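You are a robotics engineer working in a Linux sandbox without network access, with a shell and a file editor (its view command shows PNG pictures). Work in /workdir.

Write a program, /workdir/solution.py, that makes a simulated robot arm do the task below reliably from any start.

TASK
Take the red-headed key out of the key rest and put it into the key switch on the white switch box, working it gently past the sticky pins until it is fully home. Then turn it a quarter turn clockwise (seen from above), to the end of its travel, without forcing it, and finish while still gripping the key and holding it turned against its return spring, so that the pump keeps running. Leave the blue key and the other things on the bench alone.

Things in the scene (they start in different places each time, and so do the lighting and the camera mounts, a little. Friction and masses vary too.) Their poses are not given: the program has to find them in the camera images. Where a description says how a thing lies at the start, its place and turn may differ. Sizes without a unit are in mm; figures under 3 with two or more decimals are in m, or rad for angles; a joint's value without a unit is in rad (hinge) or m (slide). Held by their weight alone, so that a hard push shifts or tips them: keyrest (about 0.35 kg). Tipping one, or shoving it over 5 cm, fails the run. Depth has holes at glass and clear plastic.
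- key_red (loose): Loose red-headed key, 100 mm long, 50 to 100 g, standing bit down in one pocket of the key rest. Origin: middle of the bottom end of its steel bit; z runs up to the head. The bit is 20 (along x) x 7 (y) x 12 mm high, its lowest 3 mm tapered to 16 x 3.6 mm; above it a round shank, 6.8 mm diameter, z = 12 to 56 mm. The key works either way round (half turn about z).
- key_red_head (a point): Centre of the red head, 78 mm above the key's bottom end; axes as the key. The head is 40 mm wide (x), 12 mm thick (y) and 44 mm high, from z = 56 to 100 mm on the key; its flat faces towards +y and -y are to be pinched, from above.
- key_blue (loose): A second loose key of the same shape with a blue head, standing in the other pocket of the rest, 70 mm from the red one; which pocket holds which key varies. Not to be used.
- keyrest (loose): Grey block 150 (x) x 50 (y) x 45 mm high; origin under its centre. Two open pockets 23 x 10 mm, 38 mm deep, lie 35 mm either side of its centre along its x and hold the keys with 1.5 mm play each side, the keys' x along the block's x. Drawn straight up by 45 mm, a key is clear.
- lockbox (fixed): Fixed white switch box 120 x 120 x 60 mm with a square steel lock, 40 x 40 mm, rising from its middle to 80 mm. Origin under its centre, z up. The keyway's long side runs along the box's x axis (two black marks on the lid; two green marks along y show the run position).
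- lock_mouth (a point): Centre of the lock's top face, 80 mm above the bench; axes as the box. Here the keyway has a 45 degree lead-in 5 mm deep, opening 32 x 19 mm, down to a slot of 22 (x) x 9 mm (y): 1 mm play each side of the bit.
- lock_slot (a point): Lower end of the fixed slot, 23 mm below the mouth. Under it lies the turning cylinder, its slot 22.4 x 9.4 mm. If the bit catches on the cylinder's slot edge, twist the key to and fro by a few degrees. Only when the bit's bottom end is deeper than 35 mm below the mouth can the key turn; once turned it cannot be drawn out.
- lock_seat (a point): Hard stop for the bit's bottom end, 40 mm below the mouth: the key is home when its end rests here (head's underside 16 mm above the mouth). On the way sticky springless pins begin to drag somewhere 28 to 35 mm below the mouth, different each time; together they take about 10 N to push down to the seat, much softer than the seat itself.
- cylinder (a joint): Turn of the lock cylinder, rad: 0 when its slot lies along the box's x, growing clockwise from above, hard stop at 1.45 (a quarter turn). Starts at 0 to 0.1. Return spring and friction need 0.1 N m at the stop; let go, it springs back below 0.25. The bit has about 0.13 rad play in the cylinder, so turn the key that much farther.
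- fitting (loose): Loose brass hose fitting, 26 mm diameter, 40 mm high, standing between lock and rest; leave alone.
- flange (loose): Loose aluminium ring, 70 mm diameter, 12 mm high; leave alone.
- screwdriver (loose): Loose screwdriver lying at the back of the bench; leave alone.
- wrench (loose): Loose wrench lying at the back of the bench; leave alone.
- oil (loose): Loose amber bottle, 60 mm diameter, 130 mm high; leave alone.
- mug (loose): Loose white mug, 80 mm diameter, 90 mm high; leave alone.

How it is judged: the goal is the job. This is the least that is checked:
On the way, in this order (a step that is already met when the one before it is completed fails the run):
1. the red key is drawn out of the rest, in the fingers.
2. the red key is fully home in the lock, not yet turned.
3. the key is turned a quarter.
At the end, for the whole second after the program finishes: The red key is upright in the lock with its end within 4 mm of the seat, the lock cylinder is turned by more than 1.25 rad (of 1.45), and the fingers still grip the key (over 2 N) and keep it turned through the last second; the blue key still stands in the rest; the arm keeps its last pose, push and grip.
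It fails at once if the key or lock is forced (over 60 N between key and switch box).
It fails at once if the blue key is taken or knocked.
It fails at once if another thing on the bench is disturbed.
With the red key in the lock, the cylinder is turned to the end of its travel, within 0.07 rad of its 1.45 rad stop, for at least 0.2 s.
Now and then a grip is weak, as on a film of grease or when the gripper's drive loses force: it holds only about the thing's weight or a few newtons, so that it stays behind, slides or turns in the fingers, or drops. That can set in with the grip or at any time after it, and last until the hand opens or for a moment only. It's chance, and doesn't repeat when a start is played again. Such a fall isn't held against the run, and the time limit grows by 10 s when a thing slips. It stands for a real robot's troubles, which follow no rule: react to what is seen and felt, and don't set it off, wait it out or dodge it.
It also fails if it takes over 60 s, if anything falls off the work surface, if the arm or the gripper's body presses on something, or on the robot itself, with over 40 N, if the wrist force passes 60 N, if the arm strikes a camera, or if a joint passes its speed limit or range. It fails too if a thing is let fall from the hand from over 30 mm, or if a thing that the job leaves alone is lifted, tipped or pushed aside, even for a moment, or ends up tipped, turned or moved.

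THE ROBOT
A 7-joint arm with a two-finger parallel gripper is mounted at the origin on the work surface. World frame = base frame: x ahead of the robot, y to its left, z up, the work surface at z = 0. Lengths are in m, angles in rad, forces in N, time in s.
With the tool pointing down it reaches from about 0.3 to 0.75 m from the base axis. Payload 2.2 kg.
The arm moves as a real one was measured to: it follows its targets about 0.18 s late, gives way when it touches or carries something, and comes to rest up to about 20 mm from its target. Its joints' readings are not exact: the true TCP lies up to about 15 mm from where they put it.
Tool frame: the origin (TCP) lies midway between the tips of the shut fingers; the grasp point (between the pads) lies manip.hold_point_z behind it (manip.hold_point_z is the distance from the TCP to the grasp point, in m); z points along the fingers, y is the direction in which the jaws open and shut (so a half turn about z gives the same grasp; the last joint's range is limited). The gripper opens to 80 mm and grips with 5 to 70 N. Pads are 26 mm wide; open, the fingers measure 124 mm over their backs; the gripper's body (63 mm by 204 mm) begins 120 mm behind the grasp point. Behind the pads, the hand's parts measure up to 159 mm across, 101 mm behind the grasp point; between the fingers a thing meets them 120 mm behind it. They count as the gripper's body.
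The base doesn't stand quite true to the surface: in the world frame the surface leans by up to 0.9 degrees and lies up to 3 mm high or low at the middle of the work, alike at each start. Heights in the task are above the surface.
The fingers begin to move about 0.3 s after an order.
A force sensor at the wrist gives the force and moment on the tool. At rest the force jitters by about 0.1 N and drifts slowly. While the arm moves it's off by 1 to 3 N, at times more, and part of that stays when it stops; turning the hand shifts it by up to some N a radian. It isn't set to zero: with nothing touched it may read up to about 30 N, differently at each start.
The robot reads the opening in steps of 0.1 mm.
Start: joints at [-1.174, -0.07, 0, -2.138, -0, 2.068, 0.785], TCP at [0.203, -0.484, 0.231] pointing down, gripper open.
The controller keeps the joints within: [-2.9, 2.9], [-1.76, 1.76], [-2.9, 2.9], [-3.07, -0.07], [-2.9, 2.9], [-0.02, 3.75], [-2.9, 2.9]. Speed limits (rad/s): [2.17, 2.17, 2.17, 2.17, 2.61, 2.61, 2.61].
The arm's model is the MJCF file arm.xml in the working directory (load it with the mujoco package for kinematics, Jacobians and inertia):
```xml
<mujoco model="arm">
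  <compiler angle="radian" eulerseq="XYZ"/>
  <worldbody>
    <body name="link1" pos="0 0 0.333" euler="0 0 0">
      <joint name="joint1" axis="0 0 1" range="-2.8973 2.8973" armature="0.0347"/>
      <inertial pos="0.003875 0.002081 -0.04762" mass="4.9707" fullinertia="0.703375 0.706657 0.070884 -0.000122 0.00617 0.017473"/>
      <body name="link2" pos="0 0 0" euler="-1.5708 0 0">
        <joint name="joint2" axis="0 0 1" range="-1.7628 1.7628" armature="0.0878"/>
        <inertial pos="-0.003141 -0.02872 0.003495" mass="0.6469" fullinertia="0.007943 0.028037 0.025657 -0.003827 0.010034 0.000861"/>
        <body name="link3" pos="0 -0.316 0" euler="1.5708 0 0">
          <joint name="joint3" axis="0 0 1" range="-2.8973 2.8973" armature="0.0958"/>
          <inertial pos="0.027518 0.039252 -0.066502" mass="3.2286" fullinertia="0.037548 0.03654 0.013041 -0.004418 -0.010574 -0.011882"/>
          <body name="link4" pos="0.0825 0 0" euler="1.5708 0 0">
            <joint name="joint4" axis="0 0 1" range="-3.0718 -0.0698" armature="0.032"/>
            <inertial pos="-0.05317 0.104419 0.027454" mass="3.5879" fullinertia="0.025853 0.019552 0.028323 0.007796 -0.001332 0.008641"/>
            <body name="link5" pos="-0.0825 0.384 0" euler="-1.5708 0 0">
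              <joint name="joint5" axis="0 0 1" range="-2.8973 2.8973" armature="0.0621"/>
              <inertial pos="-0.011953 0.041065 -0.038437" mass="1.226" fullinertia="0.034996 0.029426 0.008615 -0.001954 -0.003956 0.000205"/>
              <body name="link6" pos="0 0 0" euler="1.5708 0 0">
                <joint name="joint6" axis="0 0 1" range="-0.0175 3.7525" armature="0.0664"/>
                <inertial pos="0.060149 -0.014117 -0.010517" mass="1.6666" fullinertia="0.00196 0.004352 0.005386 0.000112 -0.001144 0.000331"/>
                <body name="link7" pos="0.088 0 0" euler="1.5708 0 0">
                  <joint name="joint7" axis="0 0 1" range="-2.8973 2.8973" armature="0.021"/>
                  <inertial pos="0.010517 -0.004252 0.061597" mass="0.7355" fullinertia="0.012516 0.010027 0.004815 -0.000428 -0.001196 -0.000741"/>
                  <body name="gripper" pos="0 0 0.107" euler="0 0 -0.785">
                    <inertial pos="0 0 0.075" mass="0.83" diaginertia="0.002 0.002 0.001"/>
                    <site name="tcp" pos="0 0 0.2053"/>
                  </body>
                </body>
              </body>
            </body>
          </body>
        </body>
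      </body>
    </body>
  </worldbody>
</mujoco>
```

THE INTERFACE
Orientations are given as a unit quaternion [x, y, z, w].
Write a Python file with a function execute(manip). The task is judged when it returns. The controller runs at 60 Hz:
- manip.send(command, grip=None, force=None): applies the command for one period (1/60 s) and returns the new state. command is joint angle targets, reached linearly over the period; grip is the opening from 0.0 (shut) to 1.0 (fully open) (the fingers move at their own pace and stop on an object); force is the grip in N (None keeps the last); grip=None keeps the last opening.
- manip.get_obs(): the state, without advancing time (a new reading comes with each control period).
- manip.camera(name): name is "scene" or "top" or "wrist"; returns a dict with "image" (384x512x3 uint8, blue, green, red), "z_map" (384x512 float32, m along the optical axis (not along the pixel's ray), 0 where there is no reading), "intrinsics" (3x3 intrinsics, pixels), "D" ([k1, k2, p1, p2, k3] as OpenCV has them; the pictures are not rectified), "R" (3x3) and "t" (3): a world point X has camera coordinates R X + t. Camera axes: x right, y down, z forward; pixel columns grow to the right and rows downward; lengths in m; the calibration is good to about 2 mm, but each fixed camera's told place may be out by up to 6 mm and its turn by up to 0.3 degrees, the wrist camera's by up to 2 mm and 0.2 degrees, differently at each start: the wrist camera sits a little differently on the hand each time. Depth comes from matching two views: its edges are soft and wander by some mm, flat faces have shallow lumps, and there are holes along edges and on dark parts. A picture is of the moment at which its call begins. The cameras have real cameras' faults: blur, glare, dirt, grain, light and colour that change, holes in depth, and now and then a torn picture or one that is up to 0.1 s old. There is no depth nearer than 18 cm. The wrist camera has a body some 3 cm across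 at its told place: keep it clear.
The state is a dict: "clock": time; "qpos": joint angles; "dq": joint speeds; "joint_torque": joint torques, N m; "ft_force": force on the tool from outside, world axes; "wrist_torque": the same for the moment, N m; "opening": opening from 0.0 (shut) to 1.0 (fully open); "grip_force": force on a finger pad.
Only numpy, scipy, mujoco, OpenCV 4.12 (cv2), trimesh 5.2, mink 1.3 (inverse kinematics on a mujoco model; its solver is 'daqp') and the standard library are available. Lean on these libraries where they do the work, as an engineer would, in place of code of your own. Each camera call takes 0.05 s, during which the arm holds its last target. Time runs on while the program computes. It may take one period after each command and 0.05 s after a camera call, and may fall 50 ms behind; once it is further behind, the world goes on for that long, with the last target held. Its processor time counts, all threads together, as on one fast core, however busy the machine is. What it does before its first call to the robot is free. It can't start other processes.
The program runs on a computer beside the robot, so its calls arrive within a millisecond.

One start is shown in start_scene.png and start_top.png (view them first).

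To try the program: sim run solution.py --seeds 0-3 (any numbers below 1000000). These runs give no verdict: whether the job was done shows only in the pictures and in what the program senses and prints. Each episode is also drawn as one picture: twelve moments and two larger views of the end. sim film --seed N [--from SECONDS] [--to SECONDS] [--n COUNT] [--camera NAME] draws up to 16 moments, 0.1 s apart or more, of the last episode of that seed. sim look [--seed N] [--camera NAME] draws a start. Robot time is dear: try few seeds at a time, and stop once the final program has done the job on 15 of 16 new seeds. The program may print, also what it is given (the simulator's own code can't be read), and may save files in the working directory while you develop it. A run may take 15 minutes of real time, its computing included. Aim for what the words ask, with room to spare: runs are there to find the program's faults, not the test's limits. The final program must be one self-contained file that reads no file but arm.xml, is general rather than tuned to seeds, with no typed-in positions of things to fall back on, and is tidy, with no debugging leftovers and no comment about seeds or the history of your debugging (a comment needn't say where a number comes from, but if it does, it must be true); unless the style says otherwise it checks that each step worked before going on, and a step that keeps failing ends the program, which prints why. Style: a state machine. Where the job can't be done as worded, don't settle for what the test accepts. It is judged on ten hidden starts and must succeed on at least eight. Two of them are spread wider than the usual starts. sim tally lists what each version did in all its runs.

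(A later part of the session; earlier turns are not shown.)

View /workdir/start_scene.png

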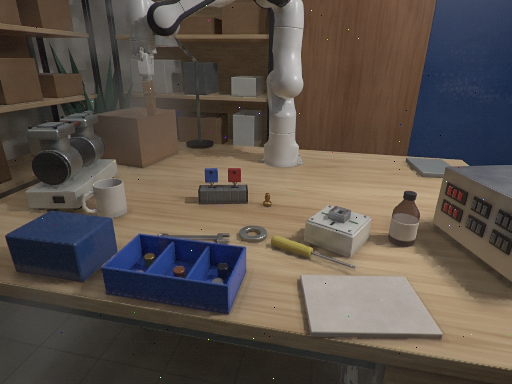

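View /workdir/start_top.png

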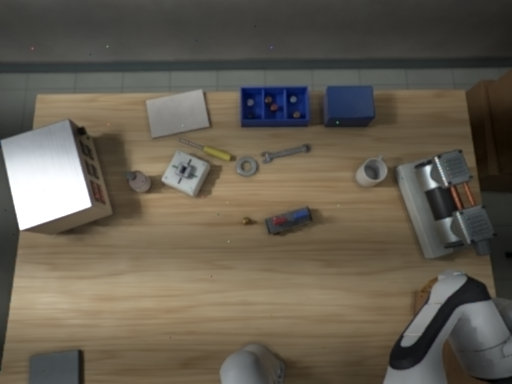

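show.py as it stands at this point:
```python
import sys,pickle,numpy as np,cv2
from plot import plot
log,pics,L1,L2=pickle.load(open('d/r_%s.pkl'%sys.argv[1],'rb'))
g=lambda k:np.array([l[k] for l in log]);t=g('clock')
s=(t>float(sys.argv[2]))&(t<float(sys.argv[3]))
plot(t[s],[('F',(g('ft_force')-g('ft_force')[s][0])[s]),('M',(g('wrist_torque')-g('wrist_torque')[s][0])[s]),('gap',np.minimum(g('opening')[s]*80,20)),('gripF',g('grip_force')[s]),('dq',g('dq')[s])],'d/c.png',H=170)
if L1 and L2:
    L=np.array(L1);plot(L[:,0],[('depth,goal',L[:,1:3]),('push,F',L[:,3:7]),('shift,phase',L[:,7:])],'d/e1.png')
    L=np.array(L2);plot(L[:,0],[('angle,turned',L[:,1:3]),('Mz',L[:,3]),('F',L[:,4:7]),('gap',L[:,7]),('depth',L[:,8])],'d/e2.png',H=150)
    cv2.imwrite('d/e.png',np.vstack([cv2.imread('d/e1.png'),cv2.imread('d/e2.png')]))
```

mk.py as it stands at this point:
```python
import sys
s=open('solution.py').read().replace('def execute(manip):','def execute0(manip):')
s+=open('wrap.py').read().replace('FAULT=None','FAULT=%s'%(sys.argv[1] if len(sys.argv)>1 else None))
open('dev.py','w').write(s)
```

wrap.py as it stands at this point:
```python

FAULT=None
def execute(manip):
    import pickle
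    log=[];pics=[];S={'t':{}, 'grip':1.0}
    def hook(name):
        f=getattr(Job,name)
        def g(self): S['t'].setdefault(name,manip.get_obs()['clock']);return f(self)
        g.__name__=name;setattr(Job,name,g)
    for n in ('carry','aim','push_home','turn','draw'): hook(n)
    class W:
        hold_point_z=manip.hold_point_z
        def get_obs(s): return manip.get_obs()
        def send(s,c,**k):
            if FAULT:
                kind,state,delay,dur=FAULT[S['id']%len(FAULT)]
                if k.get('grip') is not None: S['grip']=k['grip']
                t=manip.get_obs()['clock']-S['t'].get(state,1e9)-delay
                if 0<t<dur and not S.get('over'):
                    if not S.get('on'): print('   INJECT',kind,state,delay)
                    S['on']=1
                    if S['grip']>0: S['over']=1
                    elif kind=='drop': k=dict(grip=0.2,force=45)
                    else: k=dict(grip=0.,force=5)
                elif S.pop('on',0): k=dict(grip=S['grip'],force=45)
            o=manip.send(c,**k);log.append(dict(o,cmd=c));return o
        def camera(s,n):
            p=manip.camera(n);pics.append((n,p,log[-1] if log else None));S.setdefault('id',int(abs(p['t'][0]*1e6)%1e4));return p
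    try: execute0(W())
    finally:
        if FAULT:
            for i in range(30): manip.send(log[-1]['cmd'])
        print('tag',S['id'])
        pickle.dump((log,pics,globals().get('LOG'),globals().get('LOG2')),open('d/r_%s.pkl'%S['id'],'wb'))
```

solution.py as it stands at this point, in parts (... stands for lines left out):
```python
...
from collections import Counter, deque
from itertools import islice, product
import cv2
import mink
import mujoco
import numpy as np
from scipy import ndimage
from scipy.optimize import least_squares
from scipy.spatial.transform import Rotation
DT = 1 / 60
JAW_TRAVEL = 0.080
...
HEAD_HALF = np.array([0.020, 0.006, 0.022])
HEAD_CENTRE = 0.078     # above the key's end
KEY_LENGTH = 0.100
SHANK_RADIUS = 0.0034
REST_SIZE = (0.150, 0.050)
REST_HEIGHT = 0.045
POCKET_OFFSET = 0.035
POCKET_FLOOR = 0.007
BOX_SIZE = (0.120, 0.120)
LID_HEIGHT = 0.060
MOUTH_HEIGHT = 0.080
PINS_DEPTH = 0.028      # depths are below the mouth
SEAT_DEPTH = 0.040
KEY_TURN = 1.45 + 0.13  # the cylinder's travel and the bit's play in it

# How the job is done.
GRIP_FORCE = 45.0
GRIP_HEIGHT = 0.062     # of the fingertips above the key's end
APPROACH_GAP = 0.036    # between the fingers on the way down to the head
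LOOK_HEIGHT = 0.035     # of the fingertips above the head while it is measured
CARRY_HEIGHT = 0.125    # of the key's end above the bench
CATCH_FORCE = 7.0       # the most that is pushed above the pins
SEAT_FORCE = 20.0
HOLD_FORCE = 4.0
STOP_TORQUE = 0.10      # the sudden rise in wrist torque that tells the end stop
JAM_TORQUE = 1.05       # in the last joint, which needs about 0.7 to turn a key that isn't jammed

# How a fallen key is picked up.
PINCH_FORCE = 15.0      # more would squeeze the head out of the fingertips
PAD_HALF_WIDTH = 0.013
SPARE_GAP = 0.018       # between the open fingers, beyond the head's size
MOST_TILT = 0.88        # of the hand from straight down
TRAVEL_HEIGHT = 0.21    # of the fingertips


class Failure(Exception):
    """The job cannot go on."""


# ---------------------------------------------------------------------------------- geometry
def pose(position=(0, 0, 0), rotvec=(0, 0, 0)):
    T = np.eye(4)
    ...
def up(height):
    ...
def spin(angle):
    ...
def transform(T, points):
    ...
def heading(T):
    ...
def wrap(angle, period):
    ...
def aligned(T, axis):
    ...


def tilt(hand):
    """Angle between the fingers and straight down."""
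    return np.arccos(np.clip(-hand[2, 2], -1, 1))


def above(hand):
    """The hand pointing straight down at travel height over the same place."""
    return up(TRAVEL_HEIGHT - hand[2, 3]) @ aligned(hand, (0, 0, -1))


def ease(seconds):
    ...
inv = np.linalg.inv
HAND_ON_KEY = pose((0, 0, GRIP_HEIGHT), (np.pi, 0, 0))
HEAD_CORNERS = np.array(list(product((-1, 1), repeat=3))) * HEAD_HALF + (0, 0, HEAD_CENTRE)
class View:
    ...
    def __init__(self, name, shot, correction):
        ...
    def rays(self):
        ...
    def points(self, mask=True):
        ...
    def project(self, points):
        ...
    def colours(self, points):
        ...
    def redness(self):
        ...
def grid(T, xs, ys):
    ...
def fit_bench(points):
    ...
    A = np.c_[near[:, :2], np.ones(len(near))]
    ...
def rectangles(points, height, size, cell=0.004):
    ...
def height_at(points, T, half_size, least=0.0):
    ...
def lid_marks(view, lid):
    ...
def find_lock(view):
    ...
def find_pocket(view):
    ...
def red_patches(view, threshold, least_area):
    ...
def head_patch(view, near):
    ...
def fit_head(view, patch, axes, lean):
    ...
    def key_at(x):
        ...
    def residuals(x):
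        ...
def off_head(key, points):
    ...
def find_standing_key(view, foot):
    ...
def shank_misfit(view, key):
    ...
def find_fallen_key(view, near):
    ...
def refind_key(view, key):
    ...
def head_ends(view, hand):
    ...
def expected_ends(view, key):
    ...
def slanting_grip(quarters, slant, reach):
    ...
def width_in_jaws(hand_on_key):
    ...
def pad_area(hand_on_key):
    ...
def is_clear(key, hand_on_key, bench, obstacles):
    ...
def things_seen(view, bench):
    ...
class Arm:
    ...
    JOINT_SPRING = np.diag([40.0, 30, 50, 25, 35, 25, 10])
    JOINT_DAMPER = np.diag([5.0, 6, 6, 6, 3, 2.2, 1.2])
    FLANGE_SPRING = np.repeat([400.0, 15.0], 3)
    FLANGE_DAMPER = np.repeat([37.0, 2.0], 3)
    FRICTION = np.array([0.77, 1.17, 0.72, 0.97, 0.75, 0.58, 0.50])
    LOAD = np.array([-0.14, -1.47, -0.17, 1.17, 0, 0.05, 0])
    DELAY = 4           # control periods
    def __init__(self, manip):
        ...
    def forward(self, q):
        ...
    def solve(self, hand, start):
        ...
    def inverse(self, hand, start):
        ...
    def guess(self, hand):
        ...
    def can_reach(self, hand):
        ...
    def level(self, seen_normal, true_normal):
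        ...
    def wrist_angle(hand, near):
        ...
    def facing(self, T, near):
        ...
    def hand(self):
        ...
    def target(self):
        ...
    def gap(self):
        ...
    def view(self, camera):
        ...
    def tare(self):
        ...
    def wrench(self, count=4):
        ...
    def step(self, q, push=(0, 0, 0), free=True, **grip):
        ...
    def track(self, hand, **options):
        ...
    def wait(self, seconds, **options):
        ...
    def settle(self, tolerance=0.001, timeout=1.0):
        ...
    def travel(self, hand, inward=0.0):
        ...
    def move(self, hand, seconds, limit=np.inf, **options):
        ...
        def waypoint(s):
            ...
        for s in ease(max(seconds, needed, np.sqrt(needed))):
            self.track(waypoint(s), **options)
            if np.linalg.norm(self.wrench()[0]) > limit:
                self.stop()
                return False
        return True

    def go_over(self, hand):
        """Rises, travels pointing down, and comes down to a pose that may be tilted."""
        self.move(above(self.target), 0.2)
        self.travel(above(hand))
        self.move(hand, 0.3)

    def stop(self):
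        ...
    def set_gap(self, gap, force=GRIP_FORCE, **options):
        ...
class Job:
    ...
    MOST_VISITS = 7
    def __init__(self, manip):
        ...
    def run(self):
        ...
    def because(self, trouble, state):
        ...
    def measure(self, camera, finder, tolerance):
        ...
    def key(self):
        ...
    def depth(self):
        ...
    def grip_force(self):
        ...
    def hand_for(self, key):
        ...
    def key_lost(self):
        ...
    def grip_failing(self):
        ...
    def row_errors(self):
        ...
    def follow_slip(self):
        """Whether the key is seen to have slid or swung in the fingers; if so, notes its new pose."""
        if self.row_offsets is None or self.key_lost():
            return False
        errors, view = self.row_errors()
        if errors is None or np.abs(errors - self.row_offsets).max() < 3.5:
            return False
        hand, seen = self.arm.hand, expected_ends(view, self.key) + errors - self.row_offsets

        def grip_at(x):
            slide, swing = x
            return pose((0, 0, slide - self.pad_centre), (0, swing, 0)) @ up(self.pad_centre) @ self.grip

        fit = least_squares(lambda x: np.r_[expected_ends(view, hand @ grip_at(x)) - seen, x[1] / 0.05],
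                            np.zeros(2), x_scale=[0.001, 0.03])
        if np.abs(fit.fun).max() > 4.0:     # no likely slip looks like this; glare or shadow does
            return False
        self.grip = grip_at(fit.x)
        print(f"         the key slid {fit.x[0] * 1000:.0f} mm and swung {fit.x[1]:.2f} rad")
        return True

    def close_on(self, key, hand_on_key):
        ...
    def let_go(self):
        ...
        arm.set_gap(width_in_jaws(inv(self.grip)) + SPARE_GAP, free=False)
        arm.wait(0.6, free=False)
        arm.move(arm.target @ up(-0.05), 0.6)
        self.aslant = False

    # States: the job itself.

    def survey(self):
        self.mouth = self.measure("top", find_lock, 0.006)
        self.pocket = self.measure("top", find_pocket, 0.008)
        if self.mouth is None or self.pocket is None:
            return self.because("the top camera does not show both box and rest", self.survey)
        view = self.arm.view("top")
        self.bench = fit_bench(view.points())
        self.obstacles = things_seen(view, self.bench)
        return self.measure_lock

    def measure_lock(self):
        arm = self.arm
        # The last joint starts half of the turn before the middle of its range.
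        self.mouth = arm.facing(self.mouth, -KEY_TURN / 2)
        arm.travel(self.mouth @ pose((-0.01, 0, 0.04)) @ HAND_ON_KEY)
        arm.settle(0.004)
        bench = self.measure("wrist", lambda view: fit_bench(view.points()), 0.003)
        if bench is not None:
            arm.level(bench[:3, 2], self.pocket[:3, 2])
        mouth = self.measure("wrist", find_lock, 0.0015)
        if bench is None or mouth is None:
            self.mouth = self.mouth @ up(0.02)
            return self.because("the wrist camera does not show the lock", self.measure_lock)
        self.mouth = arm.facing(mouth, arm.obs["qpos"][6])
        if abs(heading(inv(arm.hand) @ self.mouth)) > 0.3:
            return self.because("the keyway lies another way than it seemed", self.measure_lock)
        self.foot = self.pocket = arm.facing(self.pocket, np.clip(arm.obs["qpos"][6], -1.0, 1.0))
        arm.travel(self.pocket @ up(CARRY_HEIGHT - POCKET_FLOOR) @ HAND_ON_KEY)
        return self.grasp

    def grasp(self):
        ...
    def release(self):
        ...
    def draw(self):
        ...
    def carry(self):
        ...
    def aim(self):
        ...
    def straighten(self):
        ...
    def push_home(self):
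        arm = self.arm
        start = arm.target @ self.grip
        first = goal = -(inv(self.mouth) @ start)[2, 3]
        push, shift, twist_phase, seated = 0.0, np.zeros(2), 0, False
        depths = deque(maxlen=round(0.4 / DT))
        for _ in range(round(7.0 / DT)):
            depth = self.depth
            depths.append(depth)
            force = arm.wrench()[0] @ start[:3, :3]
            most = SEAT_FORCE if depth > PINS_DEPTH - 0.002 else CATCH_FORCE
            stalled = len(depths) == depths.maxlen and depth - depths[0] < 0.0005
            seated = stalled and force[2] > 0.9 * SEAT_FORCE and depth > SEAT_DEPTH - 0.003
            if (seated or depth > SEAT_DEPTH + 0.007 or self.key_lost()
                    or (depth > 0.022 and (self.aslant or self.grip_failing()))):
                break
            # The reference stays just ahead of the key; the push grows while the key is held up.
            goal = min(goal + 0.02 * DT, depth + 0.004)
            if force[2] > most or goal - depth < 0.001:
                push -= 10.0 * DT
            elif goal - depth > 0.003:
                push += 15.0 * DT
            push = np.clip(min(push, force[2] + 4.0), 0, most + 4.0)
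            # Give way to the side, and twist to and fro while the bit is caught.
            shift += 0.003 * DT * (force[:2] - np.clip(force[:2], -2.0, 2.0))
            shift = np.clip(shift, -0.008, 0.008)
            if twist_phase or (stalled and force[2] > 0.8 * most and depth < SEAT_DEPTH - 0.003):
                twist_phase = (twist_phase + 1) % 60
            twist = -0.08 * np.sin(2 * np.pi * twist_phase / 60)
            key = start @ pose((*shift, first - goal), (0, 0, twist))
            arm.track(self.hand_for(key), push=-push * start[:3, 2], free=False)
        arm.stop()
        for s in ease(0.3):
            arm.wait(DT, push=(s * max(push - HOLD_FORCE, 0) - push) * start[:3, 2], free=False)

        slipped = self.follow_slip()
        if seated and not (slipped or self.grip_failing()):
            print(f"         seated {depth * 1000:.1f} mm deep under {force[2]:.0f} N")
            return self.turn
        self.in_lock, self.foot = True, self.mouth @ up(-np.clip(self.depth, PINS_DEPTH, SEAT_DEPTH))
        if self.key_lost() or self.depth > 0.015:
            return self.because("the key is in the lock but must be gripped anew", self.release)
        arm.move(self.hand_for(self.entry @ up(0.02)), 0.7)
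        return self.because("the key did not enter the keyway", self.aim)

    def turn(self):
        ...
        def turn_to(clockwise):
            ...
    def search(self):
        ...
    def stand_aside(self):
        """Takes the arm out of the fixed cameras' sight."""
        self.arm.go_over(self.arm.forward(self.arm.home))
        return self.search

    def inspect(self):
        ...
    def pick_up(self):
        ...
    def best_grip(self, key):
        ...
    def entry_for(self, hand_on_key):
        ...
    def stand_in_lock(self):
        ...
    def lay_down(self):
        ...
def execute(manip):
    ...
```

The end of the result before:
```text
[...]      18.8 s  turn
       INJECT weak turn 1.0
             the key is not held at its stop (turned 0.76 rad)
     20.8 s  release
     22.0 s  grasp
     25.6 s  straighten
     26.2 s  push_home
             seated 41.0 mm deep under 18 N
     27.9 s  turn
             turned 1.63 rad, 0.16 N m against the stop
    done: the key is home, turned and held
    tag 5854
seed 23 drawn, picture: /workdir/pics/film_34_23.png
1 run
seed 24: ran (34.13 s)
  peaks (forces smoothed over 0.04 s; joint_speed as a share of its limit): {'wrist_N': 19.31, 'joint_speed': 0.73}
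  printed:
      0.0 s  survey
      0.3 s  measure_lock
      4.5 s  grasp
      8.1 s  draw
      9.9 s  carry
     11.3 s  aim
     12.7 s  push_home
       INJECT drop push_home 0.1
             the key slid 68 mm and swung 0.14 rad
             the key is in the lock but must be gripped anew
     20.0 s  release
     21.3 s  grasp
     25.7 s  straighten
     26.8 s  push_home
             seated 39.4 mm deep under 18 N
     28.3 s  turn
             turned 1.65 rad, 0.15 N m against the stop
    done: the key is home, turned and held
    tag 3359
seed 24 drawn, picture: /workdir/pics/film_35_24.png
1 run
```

```bash
cd /workdir; python show.py 3359 12 30; sim film --seed 24 --from 12.9 --to 21.5 --n 12 --camera wrist; python - <<'E'
from solution import *
import pickle,glob
for f in glob.glob('d/p0_*'):
    v=View('top',pickle.load(open(f,'rb'))['top'],np.eye(4));P=v.points();r=np.hypot(*P[:,:2].T)
    v=View('wrist',pickle.load(open(f,'rb'))['wrist'],np.eye(4));P=v.points(v.depth>.21);print(np.percentile(P[:,2],[90,99,99.9]))
E
```

View /workdir/d/c.png

```text
picture: /workdir/pics/part_1_24.png
[0.02226593 0.22114475 0.22238839]
[0.06702274 0.22053043 0.22159965]
[0.02272749 0.22061039 0.22278129]
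[0.02267475 0.22113741 0.22227424]
```

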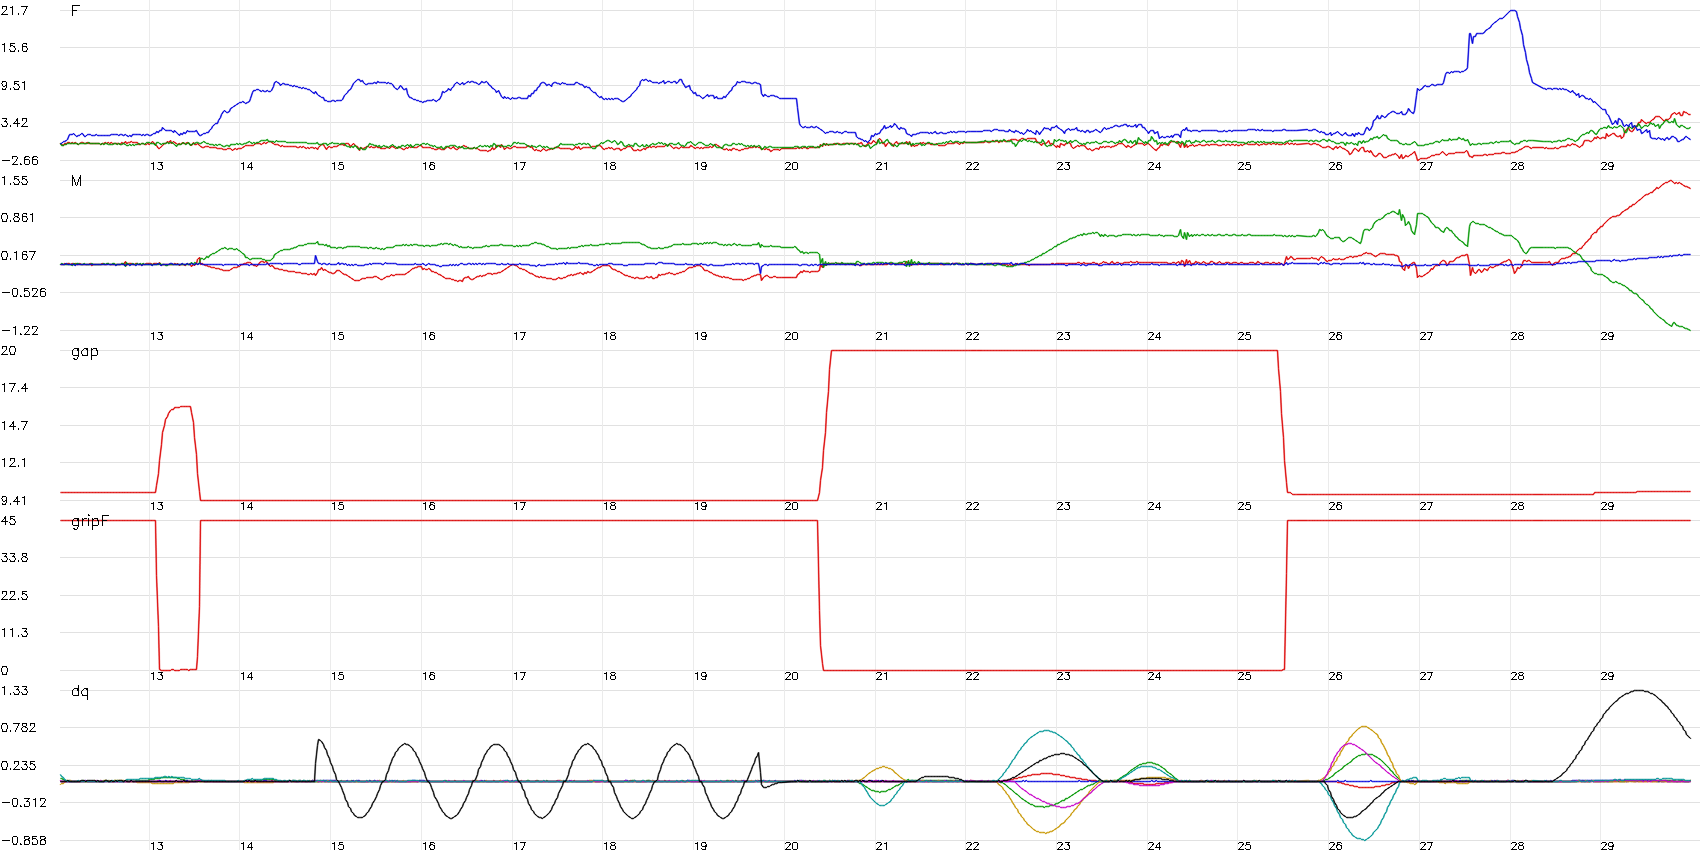

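```bash
cd /workdir; python - <<'E'
s=open('solution.py').read()
def R(a,b,n=1):
    global s
    assert s.count(a)==n,(s.count(a),a)
    s=s.replace(a,b)
def between(a,b,new):
    global s
    i=s.index(a);j=s.index(b,i) if b else len(s);s=s[:i]+new+s[j:]
between("def above(hand)","def ease",'''def above(hand, height=TRAVEL_HEIGHT):
    """The hand pointing straight down at this height over the same place."""
    return up(height - hand[2, 3]) @ aligned(hand, (0, 0, -1))


''')
between("    def go_over","    def stop",'''    def go_over(self, hand, height=TRAVEL_HEIGHT):
        """Rises, travels pointing down, and comes down to a pose that may be tilted."""
        self.move(above(self.target, height), 0.2)
        self.travel(above(hand, height))
        self.move(hand, 0.3)

''')
R("TRAVEL_HEIGHT = 0.21    # of the fingertips\n","")
R("CATCH_FORCE = 7.0","TRAVEL_HEIGHT = 0.21    # of the fingertips over the work\nHIGH_TRAVEL = 0.25      # the same to and from the start pose, where taller things stand\nCATCH_FORCE = 7.0")
R("arm.travel(self.mouth @ pose((-0.01, 0, 0.04)) @ HAND_ON_KEY)","arm.go_over(self.mouth @ pose((-0.01, 0, 0.04)) @ HAND_ON_KEY, HIGH_TRAVEL)")
R("self.arm.go_over(self.arm.forward(self.arm.home))","self.arm.go_over(above(self.arm.forward(self.arm.home), HIGH_TRAVEL), HIGH_TRAVEL)")
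between("    def survey","    def measure_lock",'''    def survey(self):
        """Finds box and rest roughly, with the scene camera if the top one does not show them."""
        for camera in ("top", "scene"):
            if self.mouth is None:
                self.mouth = self.measure(camera, find_lock, 0.006)
            if self.pocket is None:
                self.pocket = self.measure(camera, find_pocket, 0.008)
        view = self.arm.view("top")
        self.bench = fit_bench(view.points())
        if self.mouth is None or self.pocket is None or self.bench is None:
            return self.because("the fixed cameras do not show both box and rest", self.survey)
        self.obstacles = things_seen(view, self.bench)
        return self.measure_lock

''')
R("arm.level(bench[:3, 2], self.pocket[:3, 2])","arm.level(bench[:3, 2], self.bench[:3, 2])")
R('''        print(f"         the key slid {fit.x[0] * 1000:.0f} mm and swung {fit.x[1]:.2f} rad")
''','''        print("         the key has moved in the fingers")
''')
R("push, shift, twist_phase, seated = 0.0, np.zeros(2), 0, False","push, shift, twists, seated = 0.0, np.zeros(2), 0, False")
R("for _ in range(round(7.0 / DT)):","for _ in range(round(9.0 / DT)):")
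R("if (seated or depth > SEAT_DEPTH + 0.007 or self.key_lost()","if (seated or depth > SEAT_DEPTH + 0.007 or twists >= 3 * TWIST_PERIODS or self.key_lost()")
between("            if twist_phase or","            key = start @",'''            caught = stalled and force[2] > 0.8 * most and depth < SEAT_DEPTH - 0.003
            if caught or twists % TWIST_PERIODS:
                twists += 1
            twist = -TWIST * np.sin(2 * np.pi * twists / TWIST_PERIODS)
''')
R("SEAT_FORCE = 20.0\n","TWIST = 0.08            # to each side, to free a bit that is caught\nTWIST_PERIODS = 60      # control periods in one twist to and fro\nSEAT_FORCE = 20.0\n")
open('solution.py','w').write(s)
s=open('wrap.py').read()
s=s.replace("        def g(self): S","        def g(self):\n            if FAULT and FAULT[0][0]=='aim' and name=='carry': self.mouth=self.mouth@pose(FAULT[0][4],(0,0,FAULT[0][5]))\n            S")
s=s.replace("            if FAULT:\n                kind","            if FAULT and FAULT[0][0]!='aim':\n                kind")
s=s.replace("log.append(dict(o,cmd=c));return o","log.append(dict(o,cmd=c));return lie(o)")
s=s.replace("def get_obs(s): return manip.get_obs()","def get_obs(s): return lie(manip.get_obs())")
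s=s.replace("    class W:","    def lie(o):\n        return dict(o,grip_force=45.) if FAULT and FAULT[0][0]=='grease' and S.get('on') and not S.get('over') else o\n    class W:")
open('wrap.py','w').write(s)
E
python - <<'E'
from solution import *
import pickle,glob
sh=lambda T:None if T is None else (T[:3,3]*1e3).round(0).tolist()+[round(float(wrap(heading(T),np.pi)),2)]
for f in glob.glob('d/p0_*'):
    D=pickle.load(open(f,'rb'))
    for n in('top','scene'):v=View(n,D[n],np.eye(4));print(n,sh(find_lock(v)),sh(find_pocket(v)))
E
i=25; for f in "('grease','aim',0.1,9)" "('aim',0,0,0,(0.004,0.004,0),0.10)" "('aim',0,0,0,(-0.005,-0.003,0),-0.08)"; do python mk.py "[$f]"; sim run dev.py --seeds $i;  i=$((i+1)); done
```

```text
top [480.0, 259.0, 74.0, 0.45] [451.0, -29.0, 2.0, 1.42]
scene [485.0, 253.0, 76.0, 0.4] [463.0, -42.0, 5.0, 1.42]
top [412.0, -307.0, 90.0, -0.41] [585.0, 208.0, 10.0, 1.11]
scene [406.0, -304.0, 81.0, -0.41] [577.0, 211.0, 4.0, 1.14]
top [544.0, 91.0, 84.0, 0.08] [516.0, -271.0, 16.0, 1.22]
scene [543.0, 95.0, 78.0, 0.08] [517.0, -266.0, 10.0, 1.19]
top [462.0, -184.0, 86.0, -0.49] [521.0, 171.0, 9.0, -1.34]
scene [457.0, -185.0, 91.0, -0.48] [511.0, 170.0, 14.0, -1.38]
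seed 25: ran (28.4 s)
  peaks (forces smoothed over 0.04 s; joint_speed as a share of its limit): {'wrist_N': 21.43, 'joint_speed': 0.61}
  printed:
      0.0 s  survey
      0.3 s  measure_lock
      4.0 s  grasp
      7.6 s  draw
      9.3 s  carry
     10.8 s  aim
       INJECT grease aim 0.1
     12.2 s  push_home
             the key has moved in the fingers
             the key is in the lock but must be gripped anew
     15.3 s  release
     16.6 s  grasp
     20.2 s  straighten
     20.8 s  push_home
             seated 41.0 mm deep under 20 N
     22.6 s  turn
             turned 1.64 rad, 0.13 N m against the stop
    done: the key is home, turned and held
    tag 1937
seed 25 drawn, picture: /workdir/pics/film_36_25.png
1 run
seed 26: ran (55.71 s, 0.07 s of it while the program computed)
  peaks (forces smoothed over 0.04 s; joint_speed as a share of its limit): {'wrist_N': 9.13, 'joint_speed': 0.66}
  printed:
      0.0 s  survey
      0.3 s  measure_lock
      3.7 s  grasp
      7.3 s  draw
      9.1 s  carry
     10.4 s  aim
     11.8 s  push_home
             the key did not enter the keyway
     16.9 s  aim
     17.7 s  push_home
             the key did not enter the keyway
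     23.0 s  aim
     23.9 s  push_home
             the key did not enter the keyway
     29.2 s  aim
     30.0 s  push_home
             the key did not enter the keyway
     35.4 s  aim
     36.2 s  push_home
             the key did not enter the keyway
     41.5 s  aim
     42.4 s  push_home
             the key did not enter the keyway
     47.7 s  aim
     48.5 s  push_home
             the key did not enter the keyway
    stopped: 'aim' keeps failing: the key did not enter the keyway
    tag 4333
seed 26 drawn, picture: /workdir/pics/film_37_26.png
1 run
seed 27: ran (23.98 s)
  peaks (forces smoothed over 0.04 s; joint_speed as a share of its limit): {'wrist_N': 19.75, 'joint_speed': 0.73}
  printed:
      0.0 s  survey
      0.3 s  measure_lock
      5.6 s  grasp
      9.2 s  draw
     10.9 s  carry
     12.9 s  aim
     14.2 s  push_home
             seated 40.9 mm deep under 20 N
     18.7 s  turn
             turned 1.57 rad, 0.16 N m against the stop
    done: the key is home, turned and held
    tag 4325
seed 27 drawn, picture: /workdir/pics/film_38_27.png
1 run
```

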